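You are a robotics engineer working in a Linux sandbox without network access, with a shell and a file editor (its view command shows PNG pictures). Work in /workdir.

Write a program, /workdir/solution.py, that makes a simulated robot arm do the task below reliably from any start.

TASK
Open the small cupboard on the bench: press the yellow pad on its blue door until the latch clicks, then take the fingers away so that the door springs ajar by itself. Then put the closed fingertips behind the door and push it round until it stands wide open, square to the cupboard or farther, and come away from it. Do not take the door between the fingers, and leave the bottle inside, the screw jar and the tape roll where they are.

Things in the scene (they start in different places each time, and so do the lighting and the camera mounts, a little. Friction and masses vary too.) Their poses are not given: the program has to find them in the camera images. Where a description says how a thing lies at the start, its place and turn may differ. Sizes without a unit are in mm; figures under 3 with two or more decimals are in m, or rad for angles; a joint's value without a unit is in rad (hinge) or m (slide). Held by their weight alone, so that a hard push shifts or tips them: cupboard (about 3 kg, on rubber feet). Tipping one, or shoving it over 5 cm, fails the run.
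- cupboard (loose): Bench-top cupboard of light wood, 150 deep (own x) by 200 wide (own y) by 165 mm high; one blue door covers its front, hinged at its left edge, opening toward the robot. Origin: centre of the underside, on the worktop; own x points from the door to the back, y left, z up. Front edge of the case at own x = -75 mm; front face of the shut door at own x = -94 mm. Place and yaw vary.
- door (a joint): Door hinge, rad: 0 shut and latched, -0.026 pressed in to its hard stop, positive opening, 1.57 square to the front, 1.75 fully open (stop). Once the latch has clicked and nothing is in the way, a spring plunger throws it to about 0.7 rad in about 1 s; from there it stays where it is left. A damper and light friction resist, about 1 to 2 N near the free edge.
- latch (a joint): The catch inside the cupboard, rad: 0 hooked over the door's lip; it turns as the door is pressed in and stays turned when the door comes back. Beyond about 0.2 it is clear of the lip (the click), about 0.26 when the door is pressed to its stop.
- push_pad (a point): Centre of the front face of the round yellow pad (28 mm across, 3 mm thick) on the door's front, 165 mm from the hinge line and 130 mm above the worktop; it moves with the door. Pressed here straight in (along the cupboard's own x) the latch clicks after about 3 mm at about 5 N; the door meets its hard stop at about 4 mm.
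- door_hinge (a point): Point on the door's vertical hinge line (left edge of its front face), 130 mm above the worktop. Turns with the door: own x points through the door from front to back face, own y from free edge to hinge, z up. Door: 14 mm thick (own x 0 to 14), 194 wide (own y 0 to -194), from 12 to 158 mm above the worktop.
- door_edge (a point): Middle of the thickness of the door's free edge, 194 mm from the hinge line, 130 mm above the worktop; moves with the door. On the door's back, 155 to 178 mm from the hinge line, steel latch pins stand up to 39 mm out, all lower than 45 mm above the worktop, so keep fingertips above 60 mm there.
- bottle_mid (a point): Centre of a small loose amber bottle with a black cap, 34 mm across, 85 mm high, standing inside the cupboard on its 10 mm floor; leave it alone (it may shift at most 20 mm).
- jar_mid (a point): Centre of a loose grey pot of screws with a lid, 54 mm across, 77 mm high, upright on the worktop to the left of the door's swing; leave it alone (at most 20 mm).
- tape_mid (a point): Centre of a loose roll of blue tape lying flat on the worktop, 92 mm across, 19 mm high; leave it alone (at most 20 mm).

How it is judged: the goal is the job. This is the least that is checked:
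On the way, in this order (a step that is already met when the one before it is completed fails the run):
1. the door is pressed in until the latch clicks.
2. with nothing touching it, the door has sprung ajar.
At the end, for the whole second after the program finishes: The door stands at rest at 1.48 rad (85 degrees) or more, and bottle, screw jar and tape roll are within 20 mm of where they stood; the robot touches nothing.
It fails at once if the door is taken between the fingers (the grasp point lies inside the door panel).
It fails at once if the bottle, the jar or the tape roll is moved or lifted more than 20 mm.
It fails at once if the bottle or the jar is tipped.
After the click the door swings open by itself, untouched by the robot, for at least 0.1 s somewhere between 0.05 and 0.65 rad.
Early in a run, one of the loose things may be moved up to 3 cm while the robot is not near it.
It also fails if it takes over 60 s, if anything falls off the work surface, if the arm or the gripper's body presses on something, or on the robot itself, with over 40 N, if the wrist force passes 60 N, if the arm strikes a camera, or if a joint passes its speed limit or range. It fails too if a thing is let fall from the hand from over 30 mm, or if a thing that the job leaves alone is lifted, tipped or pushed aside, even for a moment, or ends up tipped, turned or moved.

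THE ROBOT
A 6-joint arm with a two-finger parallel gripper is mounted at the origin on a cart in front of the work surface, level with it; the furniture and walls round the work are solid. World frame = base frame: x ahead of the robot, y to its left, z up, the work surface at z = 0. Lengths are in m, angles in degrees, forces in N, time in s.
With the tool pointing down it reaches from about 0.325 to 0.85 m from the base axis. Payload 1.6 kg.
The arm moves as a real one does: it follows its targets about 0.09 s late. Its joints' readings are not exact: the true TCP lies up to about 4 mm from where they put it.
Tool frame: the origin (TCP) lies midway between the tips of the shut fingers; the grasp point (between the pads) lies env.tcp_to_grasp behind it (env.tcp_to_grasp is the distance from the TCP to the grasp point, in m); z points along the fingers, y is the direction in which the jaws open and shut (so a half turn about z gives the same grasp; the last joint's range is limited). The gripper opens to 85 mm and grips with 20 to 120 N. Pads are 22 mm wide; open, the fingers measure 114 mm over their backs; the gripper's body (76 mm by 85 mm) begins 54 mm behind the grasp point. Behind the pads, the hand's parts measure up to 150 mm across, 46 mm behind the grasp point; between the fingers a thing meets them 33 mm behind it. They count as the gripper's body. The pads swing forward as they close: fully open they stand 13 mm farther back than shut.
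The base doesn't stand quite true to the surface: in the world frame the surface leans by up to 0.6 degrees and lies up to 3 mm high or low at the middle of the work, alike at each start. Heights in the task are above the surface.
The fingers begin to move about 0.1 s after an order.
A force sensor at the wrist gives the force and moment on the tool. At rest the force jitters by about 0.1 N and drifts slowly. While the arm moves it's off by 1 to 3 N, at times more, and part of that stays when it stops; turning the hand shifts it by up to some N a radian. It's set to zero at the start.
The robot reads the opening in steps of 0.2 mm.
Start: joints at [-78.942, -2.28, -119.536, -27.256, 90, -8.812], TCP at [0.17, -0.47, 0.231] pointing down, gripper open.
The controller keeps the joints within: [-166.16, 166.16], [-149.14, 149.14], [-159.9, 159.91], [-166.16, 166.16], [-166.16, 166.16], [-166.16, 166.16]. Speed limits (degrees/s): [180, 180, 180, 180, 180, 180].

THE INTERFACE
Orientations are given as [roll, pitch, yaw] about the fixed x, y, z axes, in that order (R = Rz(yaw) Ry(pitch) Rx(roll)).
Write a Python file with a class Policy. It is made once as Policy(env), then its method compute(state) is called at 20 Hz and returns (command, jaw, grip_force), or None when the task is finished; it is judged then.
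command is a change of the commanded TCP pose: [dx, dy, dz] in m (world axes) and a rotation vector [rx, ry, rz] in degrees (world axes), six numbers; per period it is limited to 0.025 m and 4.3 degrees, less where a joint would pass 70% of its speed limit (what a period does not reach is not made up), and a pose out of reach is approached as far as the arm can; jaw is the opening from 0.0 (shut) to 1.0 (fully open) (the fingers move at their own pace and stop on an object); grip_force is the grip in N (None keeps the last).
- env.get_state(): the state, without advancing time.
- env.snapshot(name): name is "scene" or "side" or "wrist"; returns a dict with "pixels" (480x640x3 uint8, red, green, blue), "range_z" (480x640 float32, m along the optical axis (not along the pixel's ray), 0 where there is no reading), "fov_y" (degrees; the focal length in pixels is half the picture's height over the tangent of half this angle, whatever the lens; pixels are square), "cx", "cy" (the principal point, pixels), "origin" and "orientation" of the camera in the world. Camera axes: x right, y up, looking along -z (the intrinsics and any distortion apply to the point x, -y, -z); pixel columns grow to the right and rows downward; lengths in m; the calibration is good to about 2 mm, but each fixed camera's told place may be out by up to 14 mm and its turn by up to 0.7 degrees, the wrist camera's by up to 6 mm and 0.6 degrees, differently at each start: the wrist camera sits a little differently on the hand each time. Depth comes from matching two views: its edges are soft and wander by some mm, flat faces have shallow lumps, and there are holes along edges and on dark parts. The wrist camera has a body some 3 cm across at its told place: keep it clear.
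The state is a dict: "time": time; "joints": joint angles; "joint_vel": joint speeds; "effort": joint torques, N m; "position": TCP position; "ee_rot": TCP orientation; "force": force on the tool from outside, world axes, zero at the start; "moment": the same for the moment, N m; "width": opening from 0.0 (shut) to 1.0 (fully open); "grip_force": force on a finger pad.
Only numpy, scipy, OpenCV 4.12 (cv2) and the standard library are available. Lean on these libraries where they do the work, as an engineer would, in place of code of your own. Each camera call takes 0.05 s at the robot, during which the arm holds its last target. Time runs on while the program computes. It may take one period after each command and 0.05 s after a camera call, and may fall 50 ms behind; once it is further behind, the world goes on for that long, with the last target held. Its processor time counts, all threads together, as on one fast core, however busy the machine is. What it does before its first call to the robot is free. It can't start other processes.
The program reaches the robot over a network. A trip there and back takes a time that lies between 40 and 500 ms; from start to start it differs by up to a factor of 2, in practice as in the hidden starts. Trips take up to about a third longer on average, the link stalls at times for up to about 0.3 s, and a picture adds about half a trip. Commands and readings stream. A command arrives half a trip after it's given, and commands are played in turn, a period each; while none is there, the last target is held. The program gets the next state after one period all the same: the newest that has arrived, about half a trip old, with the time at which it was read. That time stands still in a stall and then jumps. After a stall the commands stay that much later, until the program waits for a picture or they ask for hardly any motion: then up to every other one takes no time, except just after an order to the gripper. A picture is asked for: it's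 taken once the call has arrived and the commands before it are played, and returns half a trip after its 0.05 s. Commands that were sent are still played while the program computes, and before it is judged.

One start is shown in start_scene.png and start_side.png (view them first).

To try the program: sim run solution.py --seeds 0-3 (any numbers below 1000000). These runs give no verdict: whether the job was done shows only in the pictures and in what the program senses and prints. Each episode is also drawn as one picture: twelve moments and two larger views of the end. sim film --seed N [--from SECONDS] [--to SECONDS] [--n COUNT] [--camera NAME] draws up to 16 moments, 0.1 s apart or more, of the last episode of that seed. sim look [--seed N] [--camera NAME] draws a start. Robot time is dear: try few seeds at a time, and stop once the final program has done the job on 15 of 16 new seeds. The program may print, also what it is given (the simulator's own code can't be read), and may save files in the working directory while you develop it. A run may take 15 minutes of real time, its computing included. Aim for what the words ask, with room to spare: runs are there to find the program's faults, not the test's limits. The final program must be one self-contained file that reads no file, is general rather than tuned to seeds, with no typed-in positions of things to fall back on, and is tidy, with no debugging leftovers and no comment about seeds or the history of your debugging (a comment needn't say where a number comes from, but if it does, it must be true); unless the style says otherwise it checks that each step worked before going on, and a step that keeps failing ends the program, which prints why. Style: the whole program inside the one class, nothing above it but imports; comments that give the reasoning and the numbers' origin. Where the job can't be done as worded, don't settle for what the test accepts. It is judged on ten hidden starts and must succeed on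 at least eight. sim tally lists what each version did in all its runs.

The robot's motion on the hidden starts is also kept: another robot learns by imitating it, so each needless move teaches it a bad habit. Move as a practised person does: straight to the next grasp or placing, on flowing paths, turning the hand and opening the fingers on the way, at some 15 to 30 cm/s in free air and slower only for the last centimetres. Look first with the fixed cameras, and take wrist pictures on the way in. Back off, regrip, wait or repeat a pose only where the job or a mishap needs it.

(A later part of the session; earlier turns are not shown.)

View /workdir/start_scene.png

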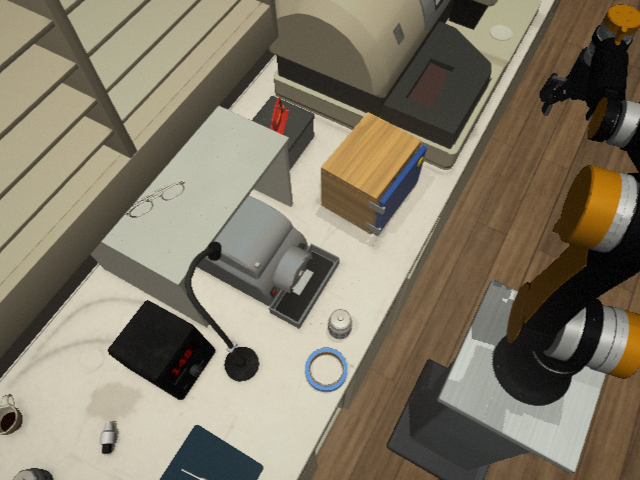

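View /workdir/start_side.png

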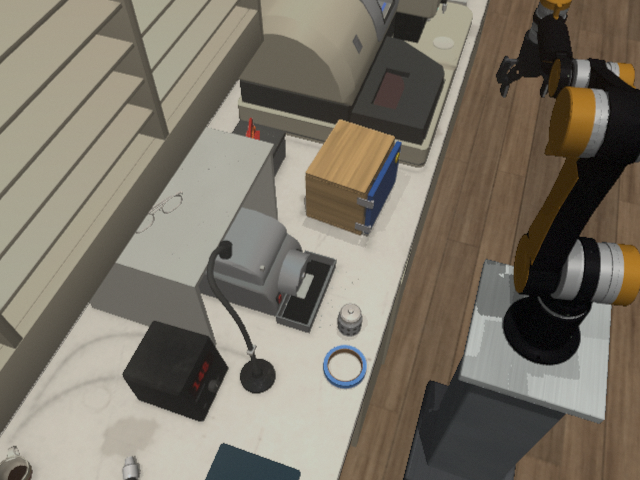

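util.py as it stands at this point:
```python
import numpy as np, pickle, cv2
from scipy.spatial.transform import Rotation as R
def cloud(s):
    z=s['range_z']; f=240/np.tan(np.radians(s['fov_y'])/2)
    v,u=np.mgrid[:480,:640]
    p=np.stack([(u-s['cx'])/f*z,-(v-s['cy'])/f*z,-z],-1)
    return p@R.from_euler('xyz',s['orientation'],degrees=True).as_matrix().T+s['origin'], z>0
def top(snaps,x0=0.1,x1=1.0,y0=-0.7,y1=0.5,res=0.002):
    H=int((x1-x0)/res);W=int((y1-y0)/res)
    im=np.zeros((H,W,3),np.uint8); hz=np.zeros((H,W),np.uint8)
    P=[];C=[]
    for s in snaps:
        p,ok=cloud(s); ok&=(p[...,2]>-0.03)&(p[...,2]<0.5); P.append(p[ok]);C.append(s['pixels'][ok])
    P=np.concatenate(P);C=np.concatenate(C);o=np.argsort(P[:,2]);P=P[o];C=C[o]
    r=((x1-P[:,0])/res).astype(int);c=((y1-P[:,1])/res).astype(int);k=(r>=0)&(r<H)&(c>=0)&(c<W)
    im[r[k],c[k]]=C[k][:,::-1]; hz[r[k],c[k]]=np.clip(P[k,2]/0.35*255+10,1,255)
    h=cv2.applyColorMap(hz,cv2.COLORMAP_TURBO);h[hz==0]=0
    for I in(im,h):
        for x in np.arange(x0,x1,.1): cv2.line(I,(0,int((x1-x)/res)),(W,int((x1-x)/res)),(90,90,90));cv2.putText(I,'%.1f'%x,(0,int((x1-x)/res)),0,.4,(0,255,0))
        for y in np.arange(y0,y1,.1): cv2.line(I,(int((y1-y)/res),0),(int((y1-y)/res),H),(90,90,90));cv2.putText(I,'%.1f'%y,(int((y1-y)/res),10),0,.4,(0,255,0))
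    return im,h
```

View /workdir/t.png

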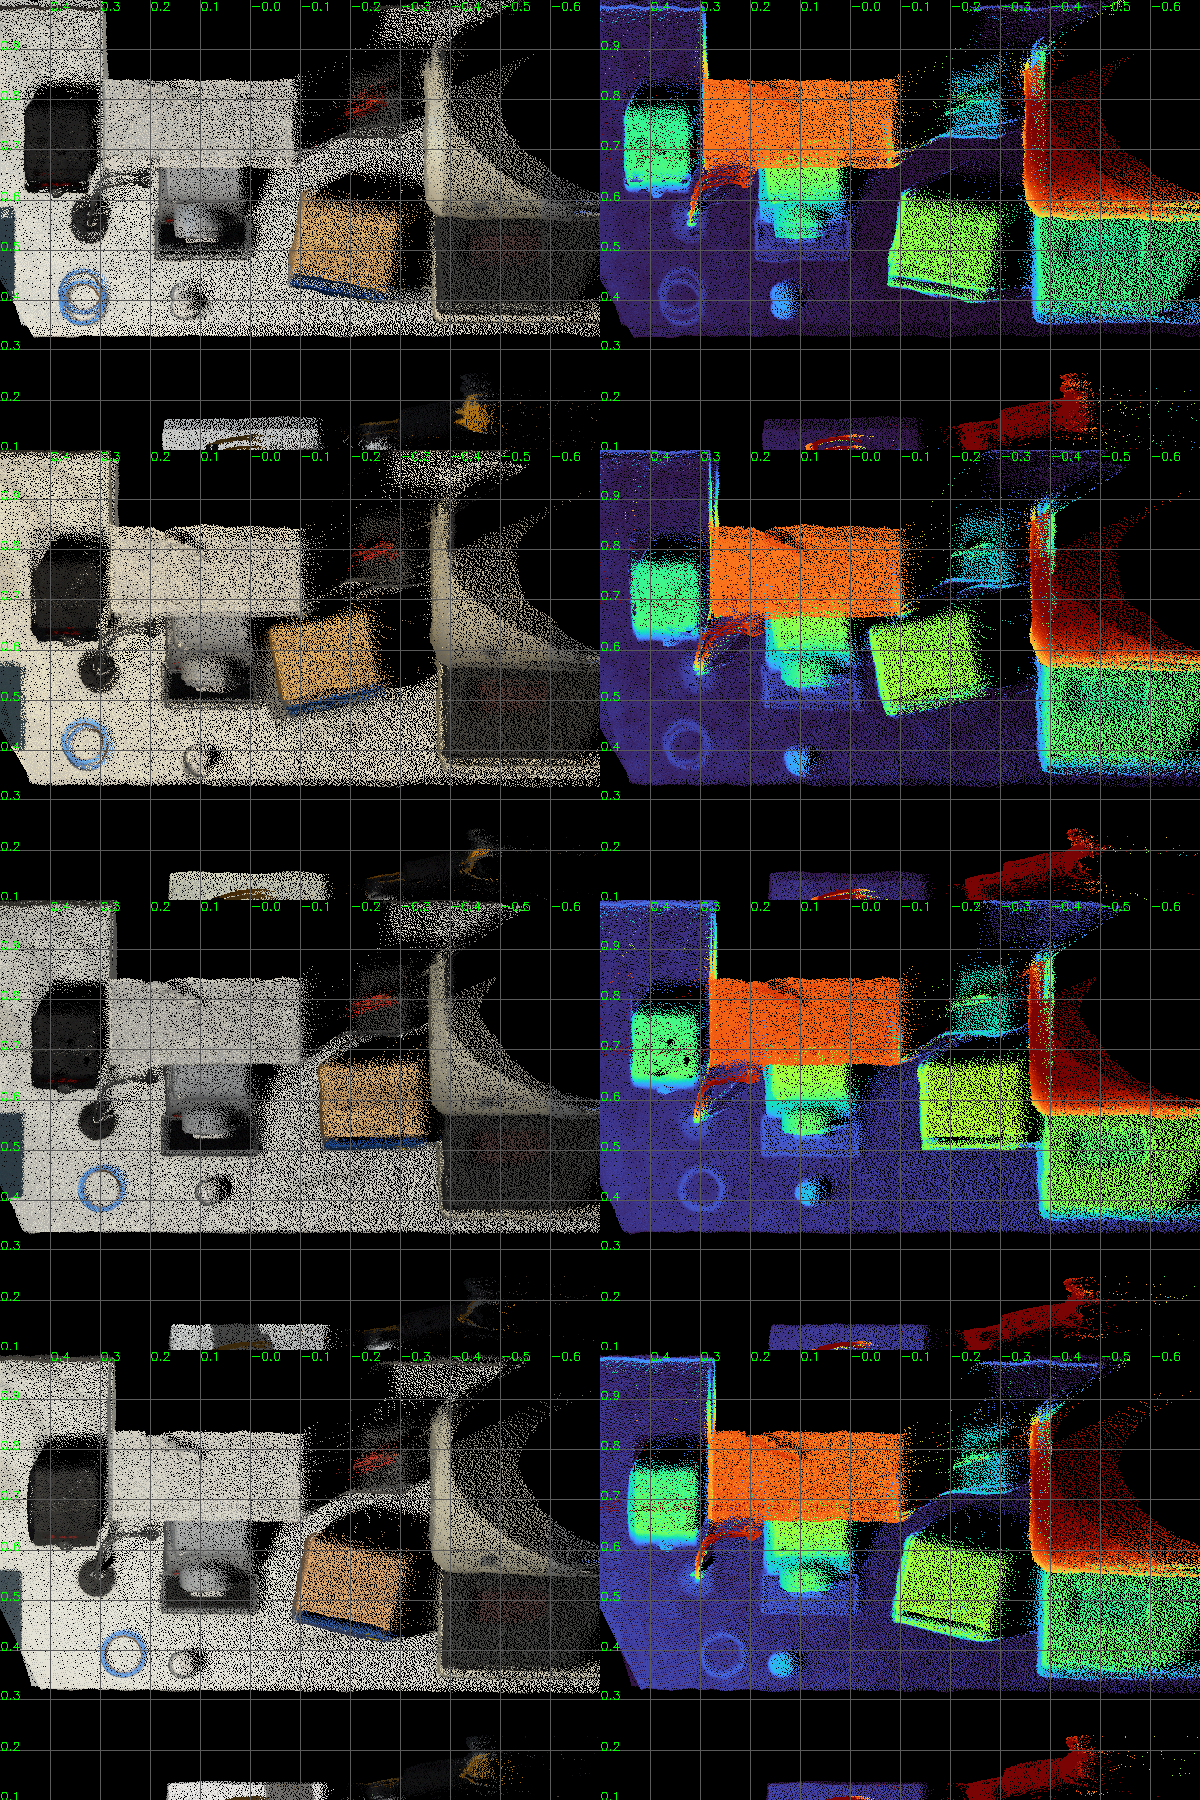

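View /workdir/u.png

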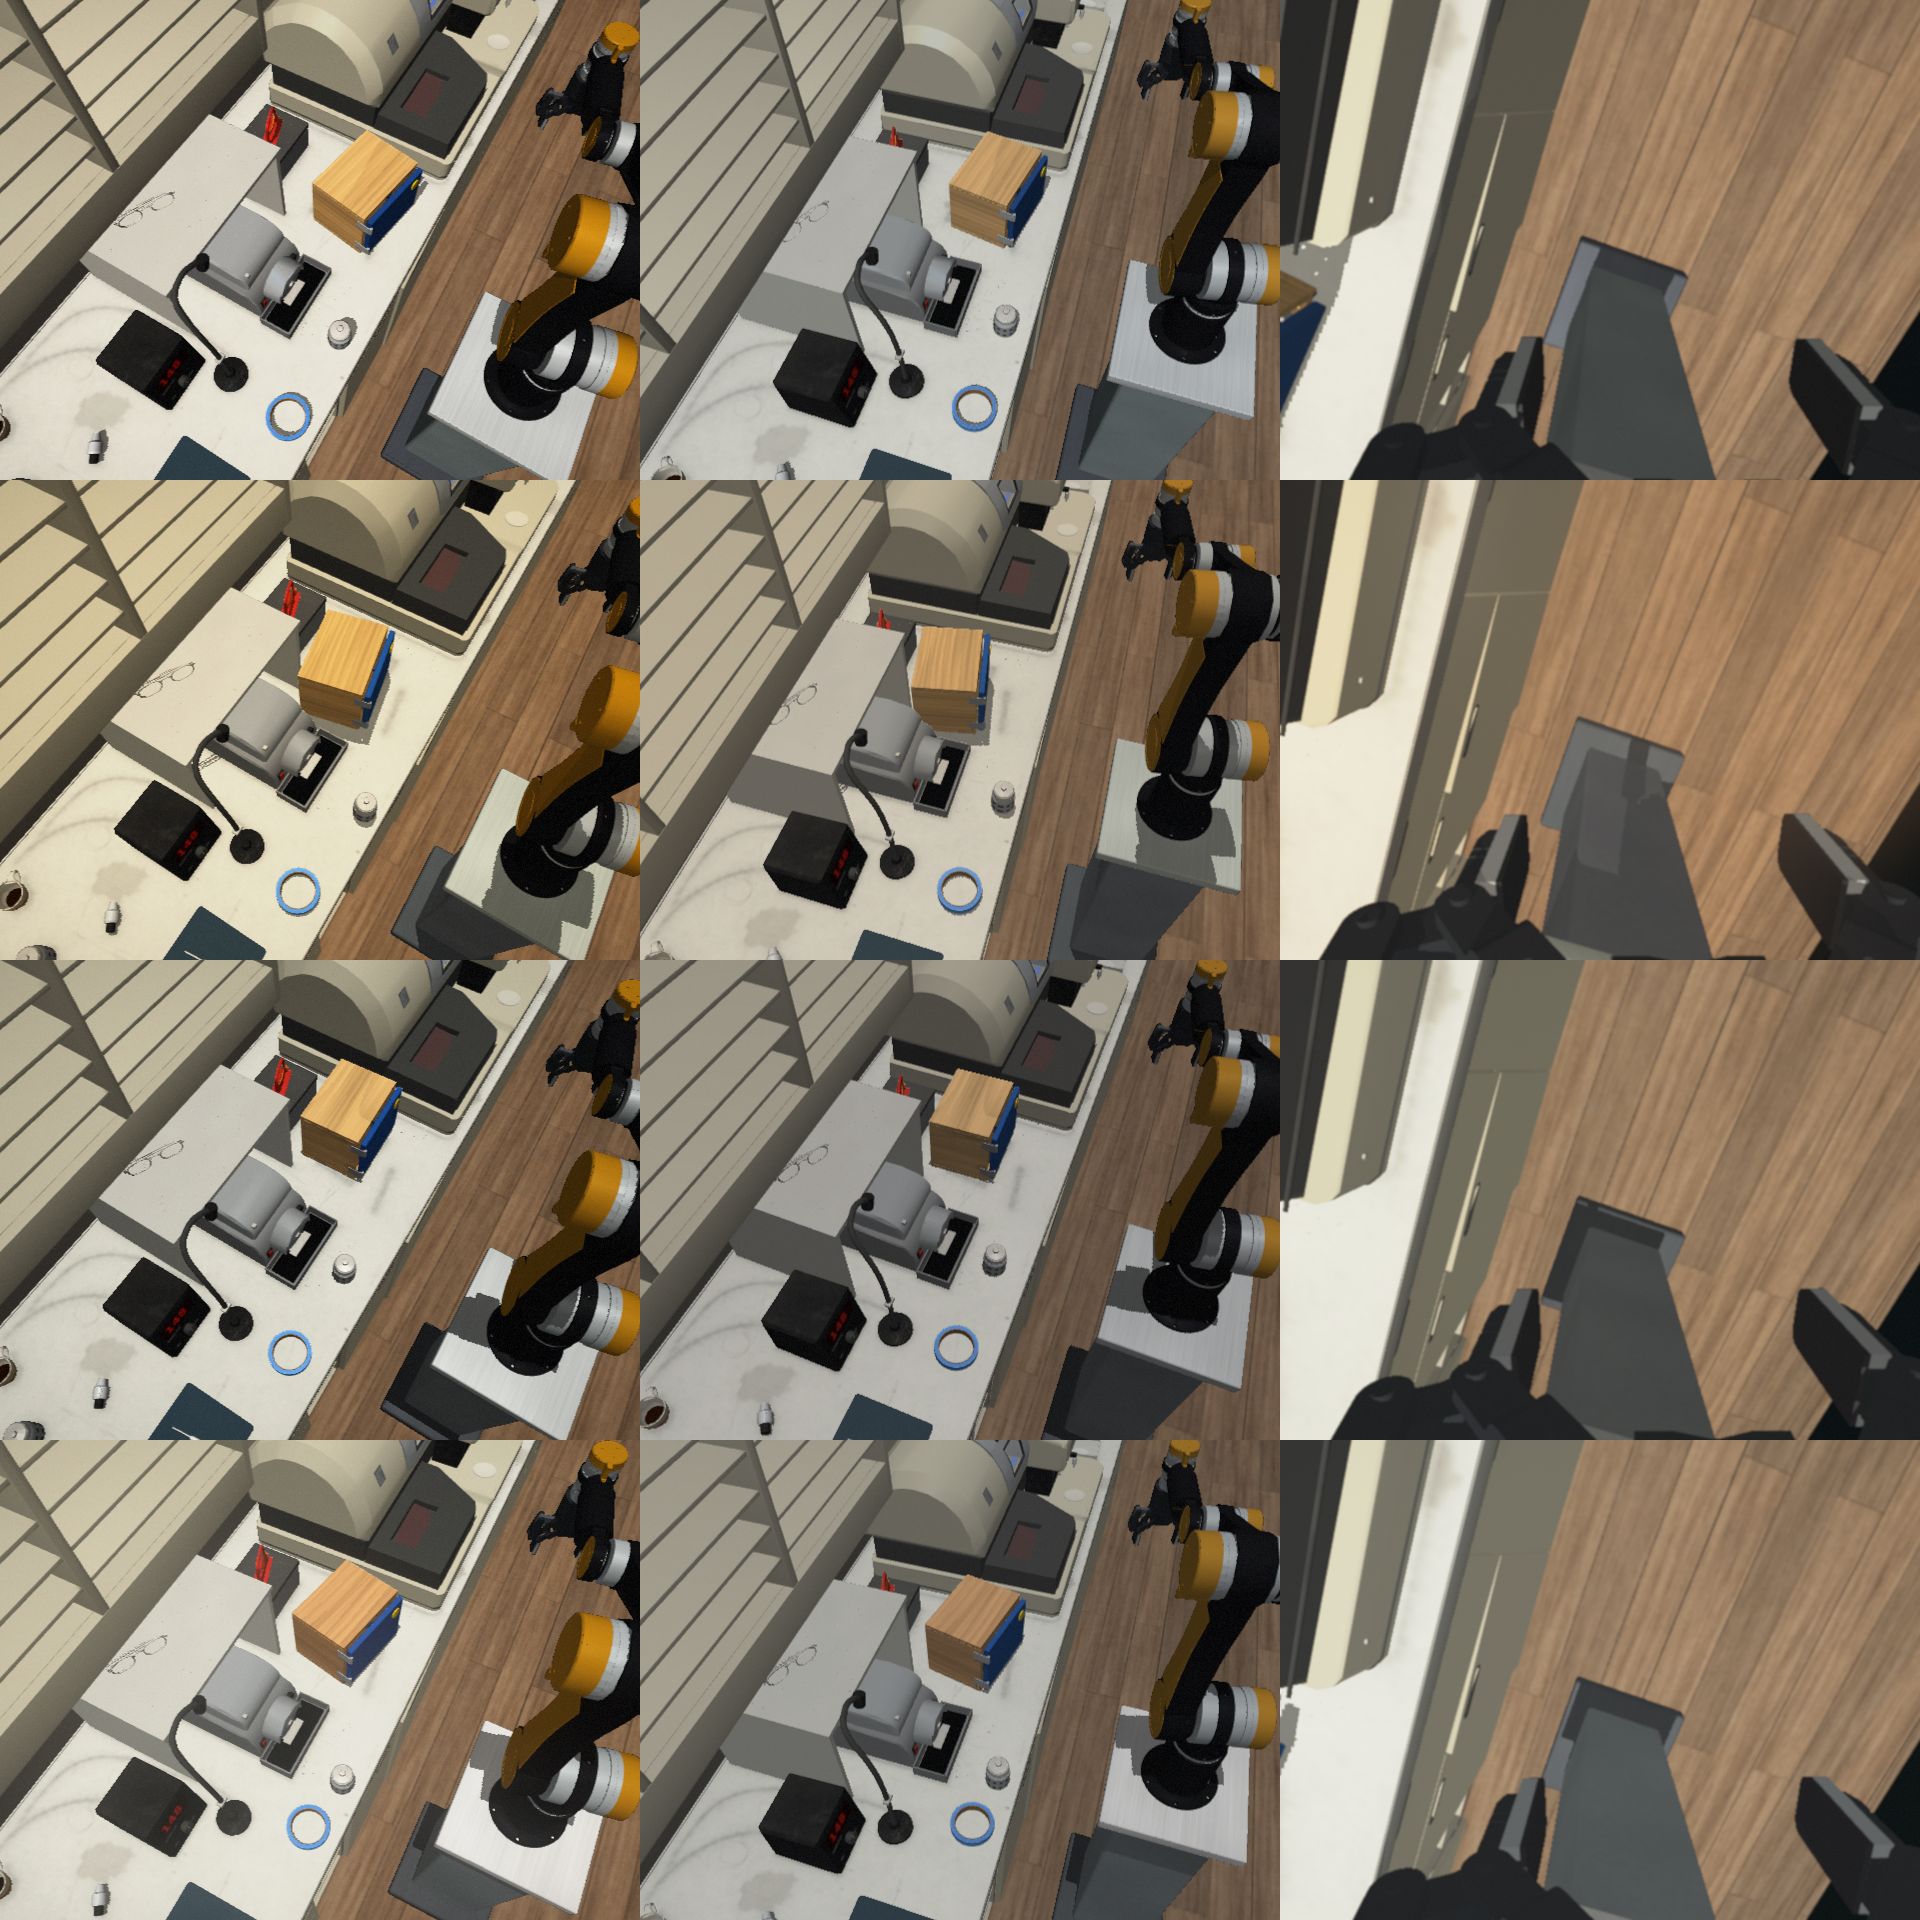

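```bash
cd /workdir; cat > ex.py <<'E'
import numpy as np, pickle
from scipy.spatial.transform import Rotation as R
def ori(yaw,tilt,side=0): return R.from_euler('z',yaw,degrees=True)*R.from_euler('y',-tilt,degrees=True)*R.from_euler('x',180+side,degrees=True)
class Policy:
    def __init__(s, env):
        s.env=env; st=env.get_state(); s.p=st['position'].copy(); s.r=R.from_euler('xyz',st['ee_rot'],degrees=True)
        s.log=[]; s.pics=[]; s.g=s.run()
    def go(s,p,r,T):
        p0=s.p.copy(); r0=s.r; rv=(r*r0.inv()).as_rotvec(); n=int(T*20)
        for i in range(1,n+1):
            u=i/n; u=u*u*(3-2*u)
            pn=p0+(np.array(p)-p0)*u; rn=R.from_rotvec(rv*u)*r0
            c=np.r_[pn-s.p,(rn*s.r.inv()).as_rotvec(degrees=True)]; s.p=pn; s.r=rn
            yield c
        for i in range(6): yield np.zeros(6)
        s.pics.append((s.env.snapshot('wrist'),s.env.snapshot('scene'),s.env.get_state()))
        print(s.p,s.st['position'].round(4),s.st['joints'].round(1),s.st['force'].round(1))
    def run(s):
        yield from s.go([.33,-.23,.19],ori(-12,30),2)
        yield from s.go([.36,-.235,.15],ori(-12,40),1)
        yield from s.go([.36,-.235,.21],ori(-12,10),1.2)
        yield from s.go([.29,-.08,.24],ori(10,0,25),2)
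        yield from s.go([.45,-.1,.3],ori(50,20,-15),2)
        pickle.dump((s.log,s.pics),open('/workdir/data/ex.pkl','wb'))
    def compute(s,state):
        s.st=state; s.log.append((state,s.p.copy(),s.r.as_rotvec()))
        c=next(s.g,None)
        return None if c is None else (c,0.0,40)
E
sim run ex.py --seeds 0; ls pics; python3 -c "
from util import *
l,p=pickle.load(open('data/ex.pkl','rb'))
def dz(s): return cv2.applyColorMap(np.clip(s['range_z']/0.5*255,0,255).astype(np.uint8),cv2.COLORMAP_TURBO)
cv2.imwrite('u.png',np.vstack([np.hstack([a['pixels'][...,::-1],dz(a),b['pixels'][...,::-1]]) for a,b,c in p[:4]]))
"
```

View /workdir/u.png

```text
seed 0: ran (13.85 s)
  peaks (forces smoothed over 0.04 s; joint_speed as a share of its limit): {'wrist_N': 0.68, 'joint_speed': 0.64}
  printed:
    [ 0.33 -0.23  0.19] [ 0.333  -0.2322  0.1928] [ -57.5  -10.2 -159.9  -81.8  111.   -41.5] [-3.1 -1.2 -1.7]
    [ 0.36  -0.235  0.15 ] [ 0.3687 -0.2447  0.1555] [ -57.2   29.2 -159.  -128.3  117.1  -37.8] [-2.5 -1.2 -1.9]
    [ 0.36  -0.235  0.21 ] [ 0.3704 -0.2428  0.215 ] [ -46.1  -13.  -137.7  -42.6   95.7  -33.9] [-3.4 -0.9 -0.7]
    [ 0.29 -0.08  0.24] [ 0.2999 -0.089   0.246 ] [ -41.9  -28.  -126.4   12.2  105.   -54.8] [-4.3 -2.6  1.1]
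    [ 0.45 -0.1   0.3 ] [ 0.4601 -0.1084  0.3067] [ -30.3  -18.9 -134.3  -44.   106.2  -75.1] [-3.6 -4.6 -1.6]
seed 0 drawn, picture: /workdir/pics/film_5_0.png
1 run
film_5_0.png
```

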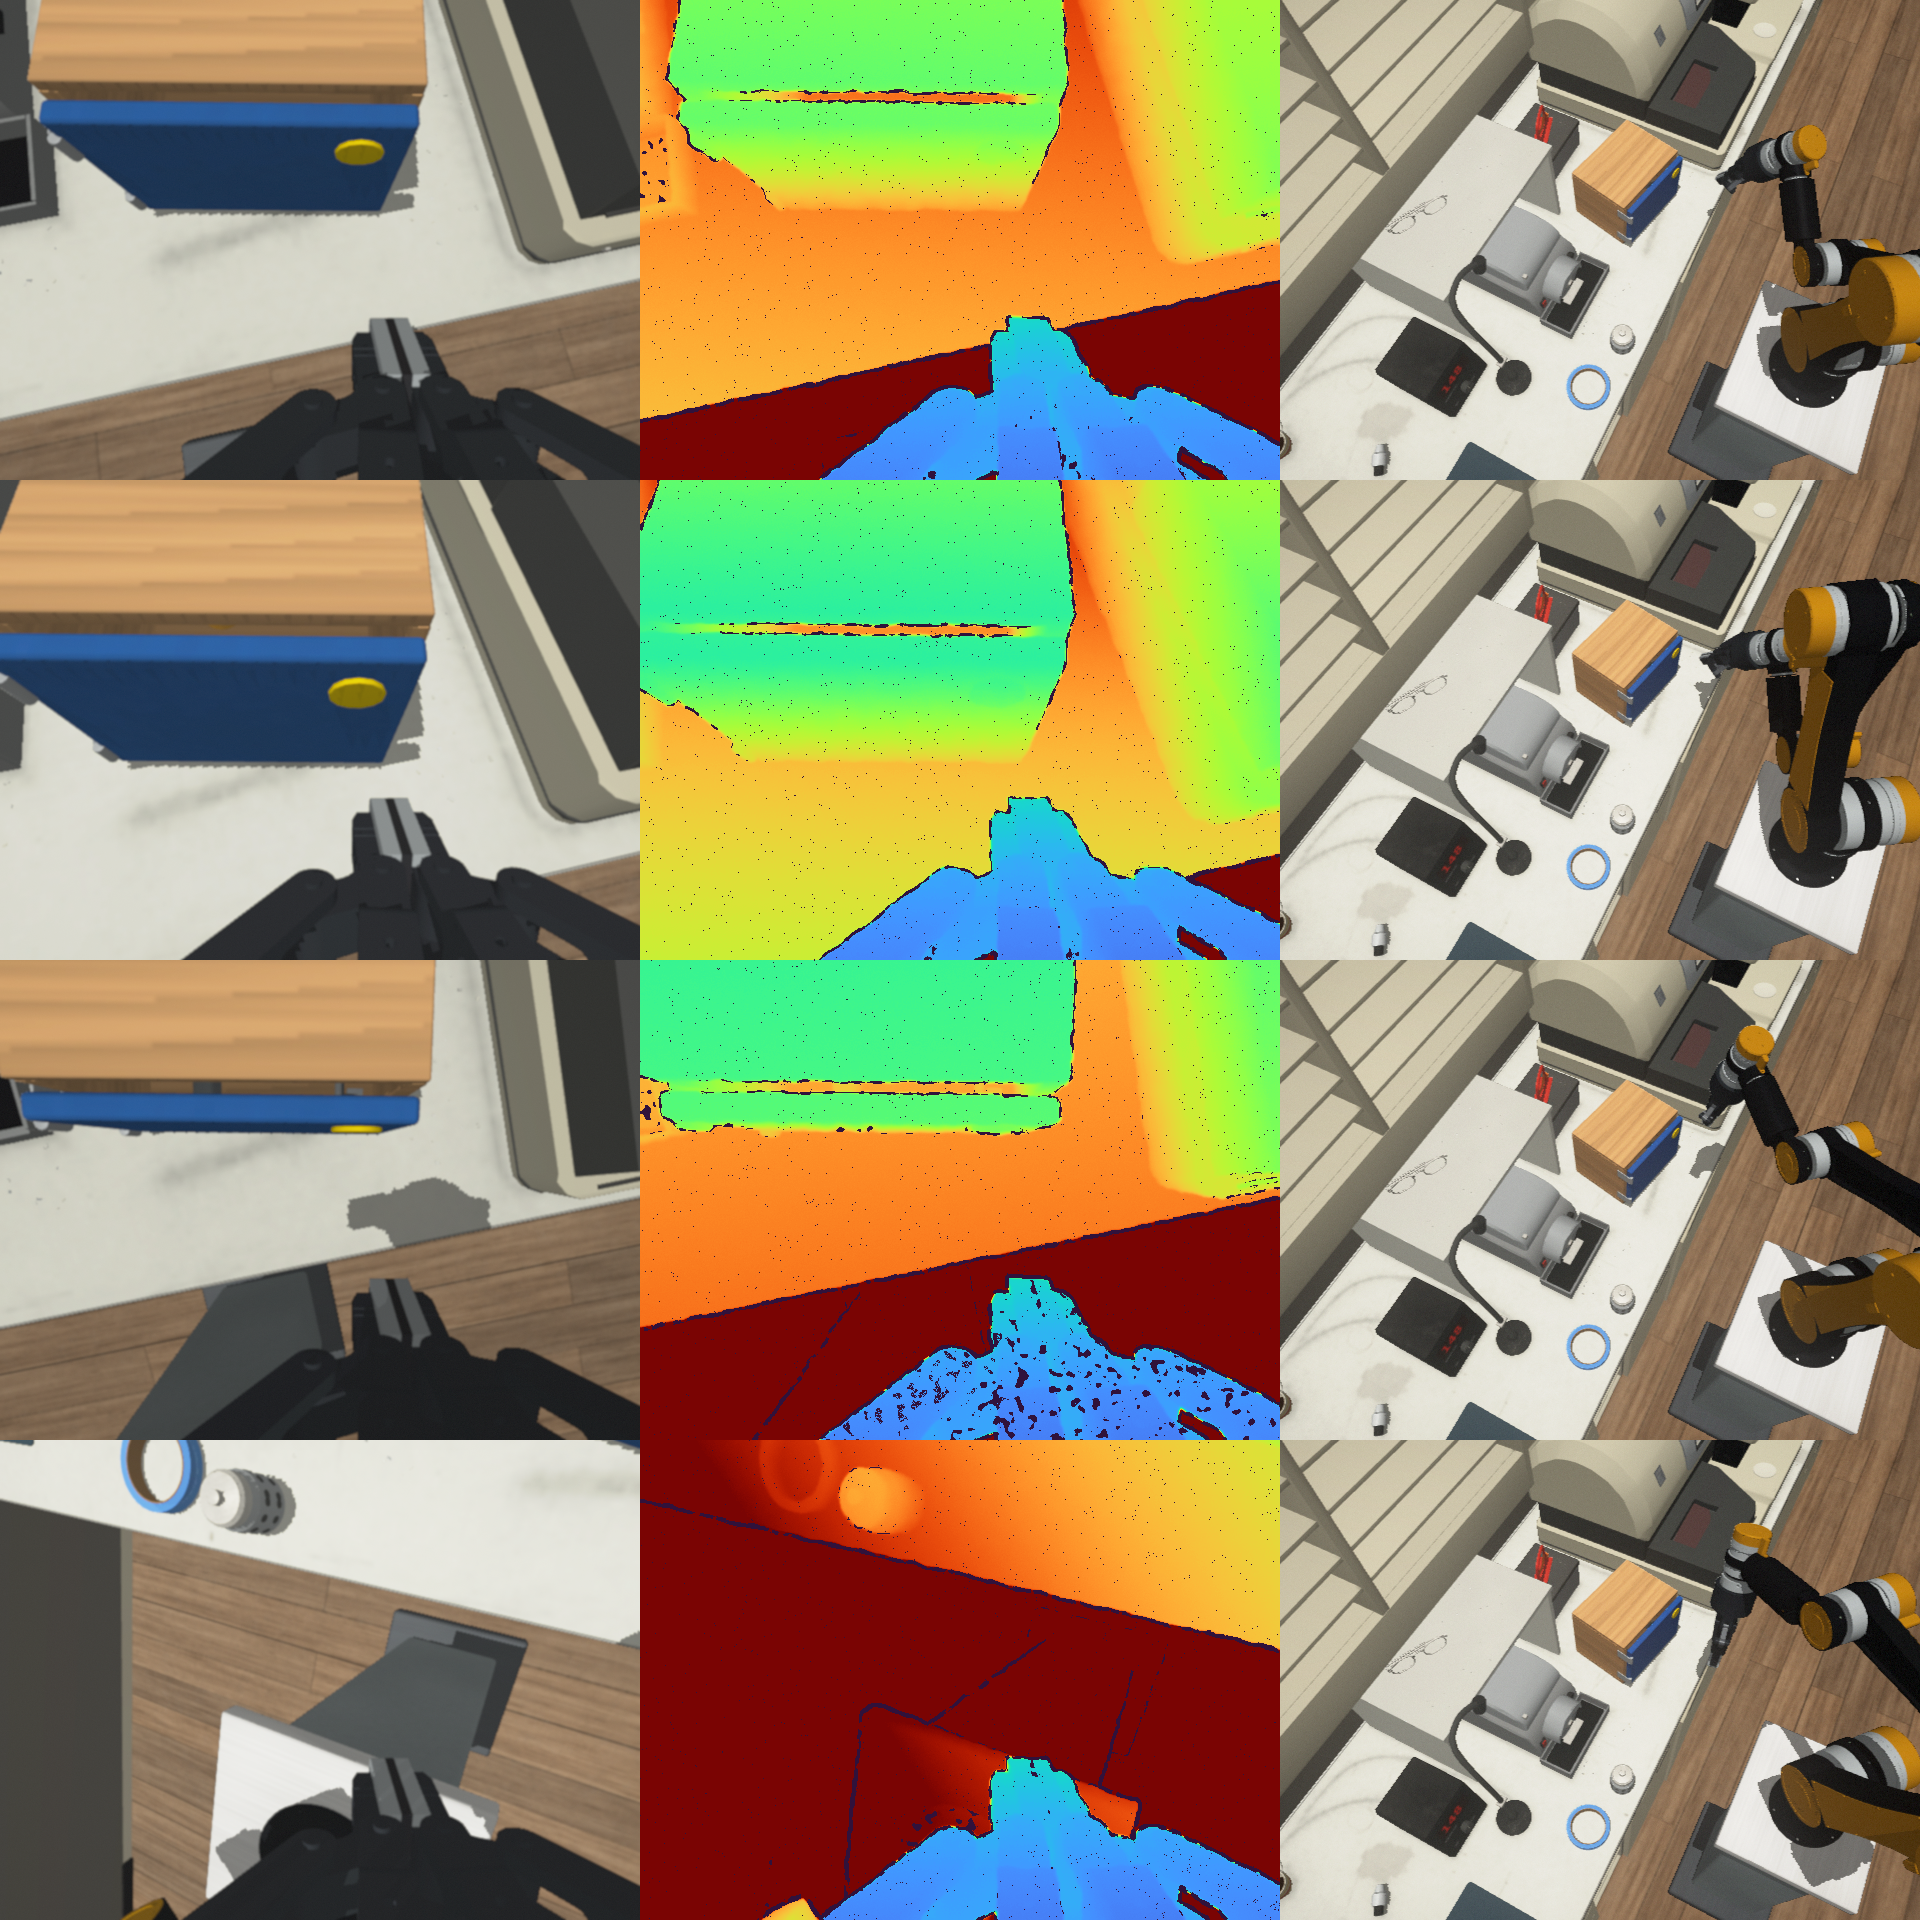

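```bash
cd /workdir; cat > fit.py <<'E'
from util import *
from scipy.optimize import least_squares
np.set_printoptions(precision=4,suppress=True,linewidth=160)
l,p=pickle.load(open('data/ex.pkl','rb'))
Q=np.radians([s[0]['joints'] for s in l])[::2];P=np.array([s[0]['position'] for s in l])[::2];O=R.from_euler('xyz',[s[0]['ee_rot'] for s in l][::2],degrees=True)
import itertools
# orientation first: axes at q=0
best=[]
ax={'x':[1,0,0],'y':[0,1,0],'z':[0,0,1]}
for a4,a5,a6 in itertools.product('xyz',repeat=3):
  for sg in itertools.product([1,-1],repeat=5):
    A=np.array([ax['z'],ax['y'],ax['y'],ax[a4],ax[a5],ax[a6]])*np.r_[1,sg][:,None]
    r=R.identity(len(Q))
    for i in range(6): r=r*R.from_rotvec(Q[:,i:i+1]*A[i])
    M=r.inv()*O; e=(M*M.mean().inv()).magnitude().max(); best.append((e,A,M.mean().as_matrix()))
best.sort(key=lambda b:b[0]); 
for b in best[:3]: print(b)
for b in best[:2]:
  A=b[1]; r=R.identity(len(Q)); B=[np.tile(np.eye(3),(len(Q),1,1))]
  for i in range(6): r=r*R.from_rotvec(Q[:,i:i+1]*A[i]); B.append(r.as_matrix())
  B=np.concatenate(B[1:],2).reshape(-1,18); x=np.linalg.lstsq(B,P.ravel(),rcond=1e-6)[0]; print(x.reshape(6,3),abs(B@x-P.ravel()).max())
E
python3 fit.py
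```

View /workdir/pics/film_5_0.png

```text
(np.float64(1.3922125900994126e-15), array([[ 0,  0,  1],
       [ 0,  1,  0],
       [ 0, -1,  0],
       [ 0,  1,  0],
       [ 0,  0,  1],
       [ 0, -1,  0]]), array([[ 0., -1.,  0.],
       [ 0., -0., -1.],
       [ 1.,  0.,  0.]]))
(np.float64(0.34227001804271423), array([[ 0,  0,  1],
       [ 0,  1,  0],
       [ 0, -1,  0],
       [ 0,  1,  0],
       [ 0,  1,  0],
       [ 0,  0,  1]]), array([[-0.9423, -0.0368, -0.3326],
       [ 0.0385, -0.9993,  0.0015],
       [-0.3324, -0.0114,  0.9431]]))
(np.float64(0.34227001804271434), array([[ 0,  0,  1],
       [ 0,  1,  0],
       [ 0, -1,  0],
       [ 0,  1,  0],
       [ 0, -1,  0],
       [ 0,  0, -1]]), array([[ 0.9993, -0.0368,  0.0114],
       [-0.0385, -0.9423,  0.3324],
       [-0.0015, -0.3326, -0.9431]]))
[[-0.      0.0192  0.2438]
 [ 0.      0.0191  0.3672]
 [-0.      0.0192  0.3435]
 [ 0.      0.0192  0.1017]
 [-0.     -0.111   0.1017]
 [ 0.     -0.111  -0.    ]] 1.3322676295501878e-15
[[-0.0974  0.0122  0.3729]
 [ 0.0758  0.0122  0.3869]
 [ 0.1005  0.0122  0.3965]
 [ 0.45    0.0122  0.1258]
 [-0.0279  0.0122 -0.0928]
 [-0.0825  0.0229 -0.0928]] 0.04043310475724149
```

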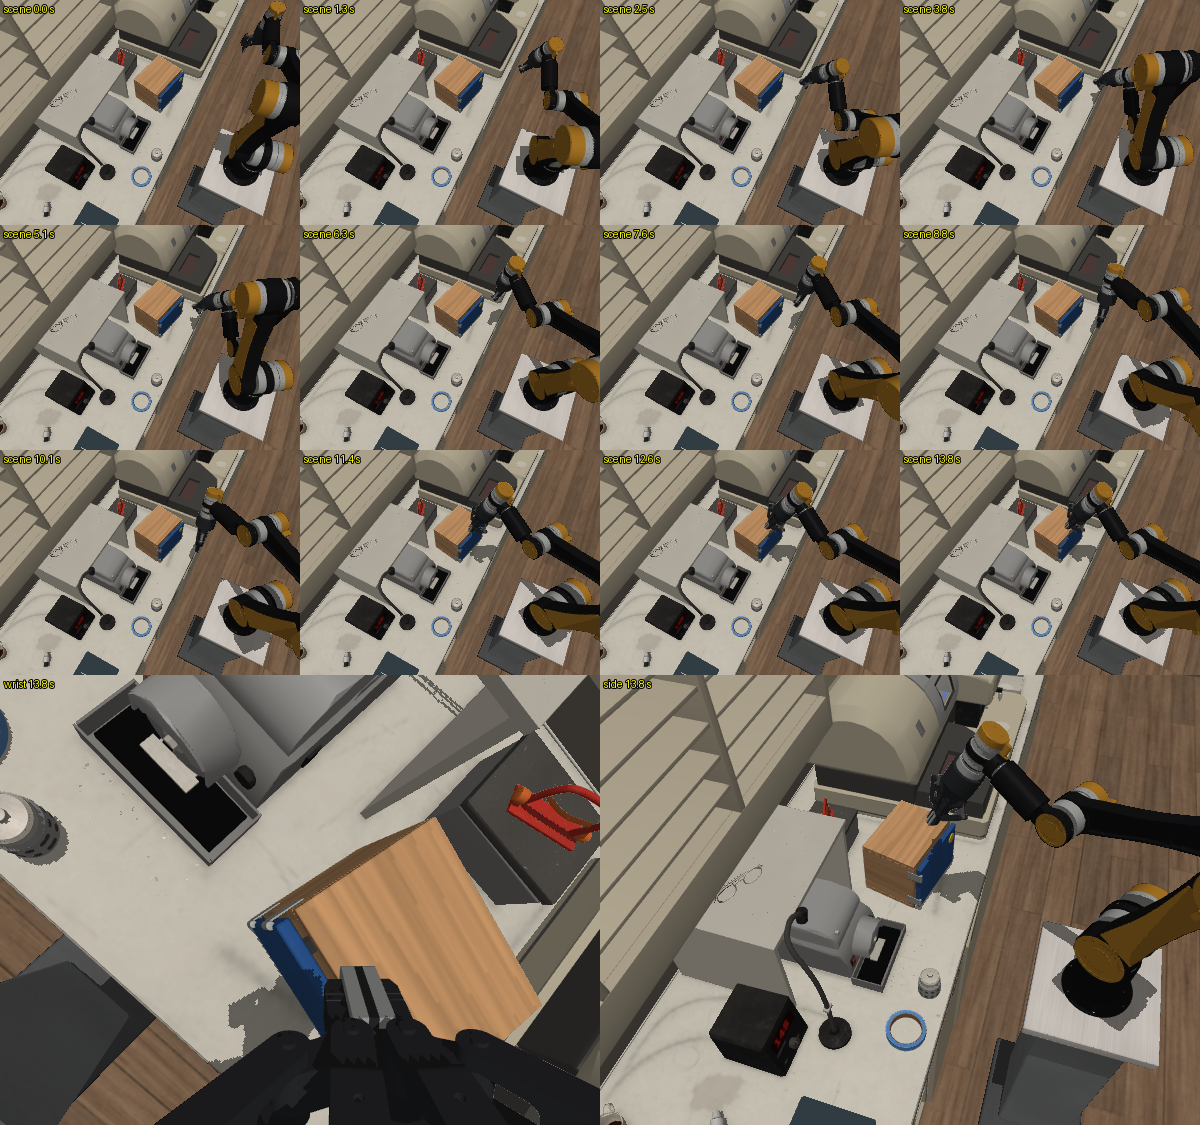

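```bash
cd /workdir; cat > kin.py <<'E'
from util import *
from scipy.optimize import least_squares
np.set_printoptions(precision=4,suppress=True,linewidth=160)
A=np.array([[0,0,1],[0,1,0],[0,-1,0],[0,1,0],[0,0,1],[0,-1,0.]]);M=np.array([[0,-1,0],[0,0,-1],[1,0,0.]])
L=np.array([[0,0,.2438],[0,0,.3672],[0,0,.3435],[0,.0768,.2034],[0,-.222,0],[0,0,0]])
def fk(q):
    r=np.eye(3);p=np.zeros(3);ps=[]
    for i in range(6): r=r@cv2.Rodrigues(A[i]*q[i])[0];p=p+r@L[i];ps.append(p)
    return p,r@M,ps
q0=np.radians([-46,-13,-137,-42,95,-34])
def ik(p,r,q=q0):
    def f(q):
        a,b,_=fk(q);return np.r_[a-p,.3*cv2.Rodrigues(b@r.T)[0].ravel()]
    s=least_squares(f,q);return np.degrees(s.x),s.cost
def ori(yaw,tilt,side=0): return (R.from_euler('z',yaw,degrees=True)*R.from_euler('y',-tilt,degrees=True)*R.from_euler('x',180+side,degrees=True)).as_matrix()
if __name__=='__main__':
  print(fk(np.radians([-78.942,-2.28,-119.536,-27.256,90,-8.812]))[0])
  for c,yaw in [((.47,-.12),-17),((.47,-.12),17),((.5,-.18),-15),((.6,-.24),15)]:
    Z=R.from_euler('z',yaw,degrees=True).as_matrix();h=np.r_[c,0]+Z@[-.094,.097,0]
    print(c,yaw)
    for nm,loc,t,s in [('view',(-.08,-.165,.18),15,0),('view',(-.08,-.165,.18),20,0),('view',(-.08,-.165,.18),20,15),('press',(-.014,-.165,.13),15,0),('press',(-.014,-.165,.13),20,0),('hover',(-.066,-.14,.19),15,0),('end',(-.14,-.015,.13),0,0),('end',(-.14,-.015,.13),0,15),('end',(-.14,-.015,.13),-10,15)]:
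        print('  ',nm,t,s,ik(h+Z@loc,ori(yaw,t,s))[0].round(0))
E
python3 kin.py
python3 -c "
from util import *
l,p=pickle.load(open('data/ex.pkl','rb'))
ims=[]
for a,b,st in p[:3]:
    P,ok=cloud(a); Rt=R.from_euler('xyz',st['ee_rot'],degrees=True).as_matrix()
    print((a['origin']-st['position'])@Rt, (R.from_matrix(Rt).inv()*R.from_euler('xyz',a['orientation'],degrees=True)).as_euler('xyz',degrees=True))
    T=(P[ok]-st['position'])@Rt; C=a['pixels'][ok]; k=(np.abs(T)<.07).all(1)&(T[:,2]<.02);T=T[k];C=C[k]
    im=np.full((500,1400,3),255,np.uint8)
    for j,o in((0,350),(1,1050)):
        im[(T[:,2]*5000+370).astype(int),(T[:,j]*5000+o).astype(int)]=C[:,::-1]
        for g in range(-7,8): cv2.line(im,(o+g*50,0),(o+g*50,500),(0,0,255) if g==0 else (255,200,200))
    for g in range(-7,3): cv2.line(im,(0,370+g*50),(1400,370+g*50),(0,0,255) if g==0 else (255,200,200))
    ims.append(im)
cv2.imwrite('t.png',np.vstack(ims))
for s in l[::3]: print(round(s[0]['time'],2),s[0]['force'].round(1),((s[0]['position']-s[1])*1000).round(1), round(s[0]['width'],2))
" | head -50
```

View /workdir/t.png

```text
[ 0.1702 -0.4702  0.2314]
(0.47, -0.12) -17
   view 15 0 [ -45.  -44. -162.  -41.   97.  -27.]
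   view 20 0 [ -47.  -47. -166.  -47.  100.  -28.]
   view 20 15 [ -58.  -49. -160.  -26.  114.  -42.]
   press 15 0 [ -39.   -3. -160.  -80.   96.  -21.]
   press 20 0 [ -40.    5. -163.  -96.   98.  -22.]
   hover 15 0 [ -38.  -41. -160.  -43.   95.  -20.]
   end 0 0 [ -11.  -41. -161.  -29.   90.    6.]
   end 0 15 [ -24.  -49. -162.  -21.  105.   -7.]
   end -10 15 [ -23.  -38. -154.  -15.  104.   -6.]
(0.47, -0.12) 17
   view 15 0 [ -55.  -17. -146.  -44.  104.  -72.]
   view 20 0 [ -58.  -18. -148.  -46.  109.  -74.]
   view 20 15 [ -60.  -14. -135.  -21.  112.  -82.]
   press 15 0 [ -46.    2. -146.  -65.  103.  -62.]
   press 20 0 [ -48.    3. -148.  -70.  108.  -64.]
   hover 15 0 [ -52.  -22. -147.  -41.  104.  -68.]
   end 0 0 [ -44.  -52. -162.  -20.   90.  -61.]
   end 0 15 [ -50.  -40. -152.   -9.   96.  -68.]
   end -10 15 [ -43.  -32. -148.   -8.   89.  -59.]
(0.5, -0.18) -15
   view 15 0 [ -50.  -23. -155.  -55.   98.  -34.]
   view 20 0 [ -52.  -22. -159.  -64.  102.  -35.]
   view 20 15 [ -60.  -25. -152.  -40.  115.  -46.]
   press 15 0 [ -44.    5. -150.  -78.   97.  -28.]
   press 20 0 [ -45.    9. -153.  -90.  100.  -29.]
   hover 15 0 [ -44.  -23. -154.  -54.   97.  -29.]
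   end 0 0 [ -23.  -31. -158.  -37.   90.   -8.]
   end 0 15 [ -34.  -34. -157.  -28.  104.  -19.]
   end -10 15 [ -32.  -27. -149.  -18.  102.  -17.]
(0.6, -0.24) 15
   view 15 0 [ -51.   12. -120.  -48.  104.  -65.]
   view 20 0 [ -53.   12. -123.  -53.  108.  -67.]
   view 20 15 [ -55.   14. -110.  -26.  114.  -74.]
   press 15 0 [ -45.   24. -116.  -58.  103.  -59.]
   press 20 0 [ -47.   24. -119.  -63.  108.  -60.]
   hover 15 0 [ -49.    9. -122.  -48.  103.  -63.]
   end 0 0 [ -43.   -3. -142.  -49.   90.  -58.]
   end 0 15 [ -47.   -1. -131.  -27.   97.  -62.]
   end -10 15 [ -43.    2. -125.  -19.   90.  -56.]
[ 0.07905736 -0.02007031 -0.14377481] [ 1.62034923e+02 -1.19580631e-02  9.00541738e+01]
[ 0.0786049  -0.01959347 -0.14367281] [ 1.61991484e+02 -2.43142823e-03  9.01205196e+01]
[ 0.07903139 -0.02083433 -0.14298779] [ 1.61983842e+02 -1.04839987e-01  8.99752116e+01]
0.0 [0. 0. 0.] [0. 0. 0.] 1.0
0.07 [ 0.  0. -0.] [-2.6 -3.9  0.7] 1.0
0.23 [-0.6 -0.4  0.3] [ -9.4 -14.8   3.7] 0.95
0.38 [-1.2  0.7  1.4] [-15.4 -24.2   5.2] 0.71
0.53 [-0.5 -0.  -1.6] [-20.3 -31.6   6.2] 0.44
0.68 [-2.5  0.3  0.3] [-24.1 -37.3   7.3] 0.16
0.82 [-2.3 -0.6 -0. ] [-26.6 -41.2   7.9] 0.0
0.97 [-3.1 -0.8 -1.1] [-27.8 -43.1   8.3] 0.0
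1.12 [-1.8  0.8 -0.7] [-27.7 -43.1   8.3] 0.0
1.27 [-2.9 -0.3 -1. ] [-26.1 -41.    7.9] 0.0
1.43 [-2.1 -0.9 -2.9] [-23.  -36.7   7.2] 0.0
1.57 [-3.1 -0.1 -1.4] [-19.1 -31.    7. ] 0.0
1.73 [-1.9  0.2 -1.8] [-14.  -23.2   5.7] 0.0
1.88 [-2.3 -1.  -1.5] [ -7.6 -13.5   3.9] 0.0
2.02 [-2.2 -0.7 -2. ] [-0.1 -4.7  3.1] 0.0
2.17 [-3.1 -1.1 -1.8] [ 3.  -2.3  2.9] 0.0
2.89 [-2.9 -1.4 -1.7] [ 2.1 -2.   3.3] 0.0
3.04 [-3.  -1.  -1.4] [-1.6 -1.6  8.5] 0.0
3.19 [-3.2 -1.6 -1.2] [-4.2 -2.8 14.7] 0.0
3.34 [-2.7 -1.9 -1.9] [-3.7 -5.3 18.8] 0.0
3.49 [-2.5 -0.6 -2.2] [-1.3 -7.6 19.7] 0.0
3.64 [-3.2 -1.3 -3. ] [ 1.  -8.4 16.8] 0.0
3.79 [-2.5 -1.7 -1.8] [ 3.9 -9.1 11. ] 0.0
3.94 [-2.8 -0.8 -2.7] [ 7.5 -9.7  6.1] 0.0
4.09 [-2.5 -1.2 -1.9] [ 8.7 -9.7  5.5] 0.0
4.81 [-2.7 -1.4 -2.1] [10.  -8.9  3.5] 0.0
4.96 [-2.7 -1.2 -2.3] [10.  -8.5 -3.5] 0.0
5.11 [-3.7 -1.3 -3. ] [ 9.9 -8.6 -9.2] 0.0
5.26 [-2.6 -2.  -1.7] [ 10.1  -8.7 -12.1] 0.0
5.41 [-3.9 -0.4 -2.8] [ 10.5  -8.4 -12.7] 0.0
5.56 [-2.8 -1.  -0.1] [ 10.9  -7.8 -11. ] 0.0
5.71 [-2.7 -2.3 -0.1] [10.9 -7.8 -7.2] 0.0
5.86 [-3.1 -1.7 -0.6] [10.9 -7.7 -1.2] 0.0
6.01 [-3.  -0.6 -0.1] [10.9 -7.7  4.1] 0.0
6.16 [-3.4 -0.9 -0.7] [10.4 -7.8  5. ] 0.0
6.88 [-3.4 -0.9 -0.6] [ 11.1 -11.3   5.5] 0.0
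7.03 [-3.  -1.5 -0.6] [ 13.7 -17.8   4.1] 0.0
7.18 [-3.5 -0.8 -0.1] [ 16.  -24.7   2.9] 0.0
7.33 [-2.9 -1.7 -0.5] [ 18.  -30.1   2. ] 0.0
7.48 [-3.6 -0.8 -0.4] [ 19.6 -34.    1.4] 0.0
7.63 [-4.1 -1.4 -0.6] [ 20.8 -36.5   0.9] 0.0
7.78 [-3.2 -0.7 -0.2] [ 21.4 -37.8   0.7] 0.0
7.93 [-4.2  0.3  1.2] [ 21.5 -37.7   0.7] 0.0
8.08 [-3.9 -1.   0.7] [ 21.  -36.4   1. ] 0.0
8.23 [-4.2 -1.7  1.3] [ 19.9 -33.9   1.5] 0.0
8.38 [-4.6 -2.5  1.5] [ 18.3 -30.1   2.2] 0.0
8.53 [-4.2 -1.4  0.1] [ 16.2 -24.8   3.2] 0.0
```

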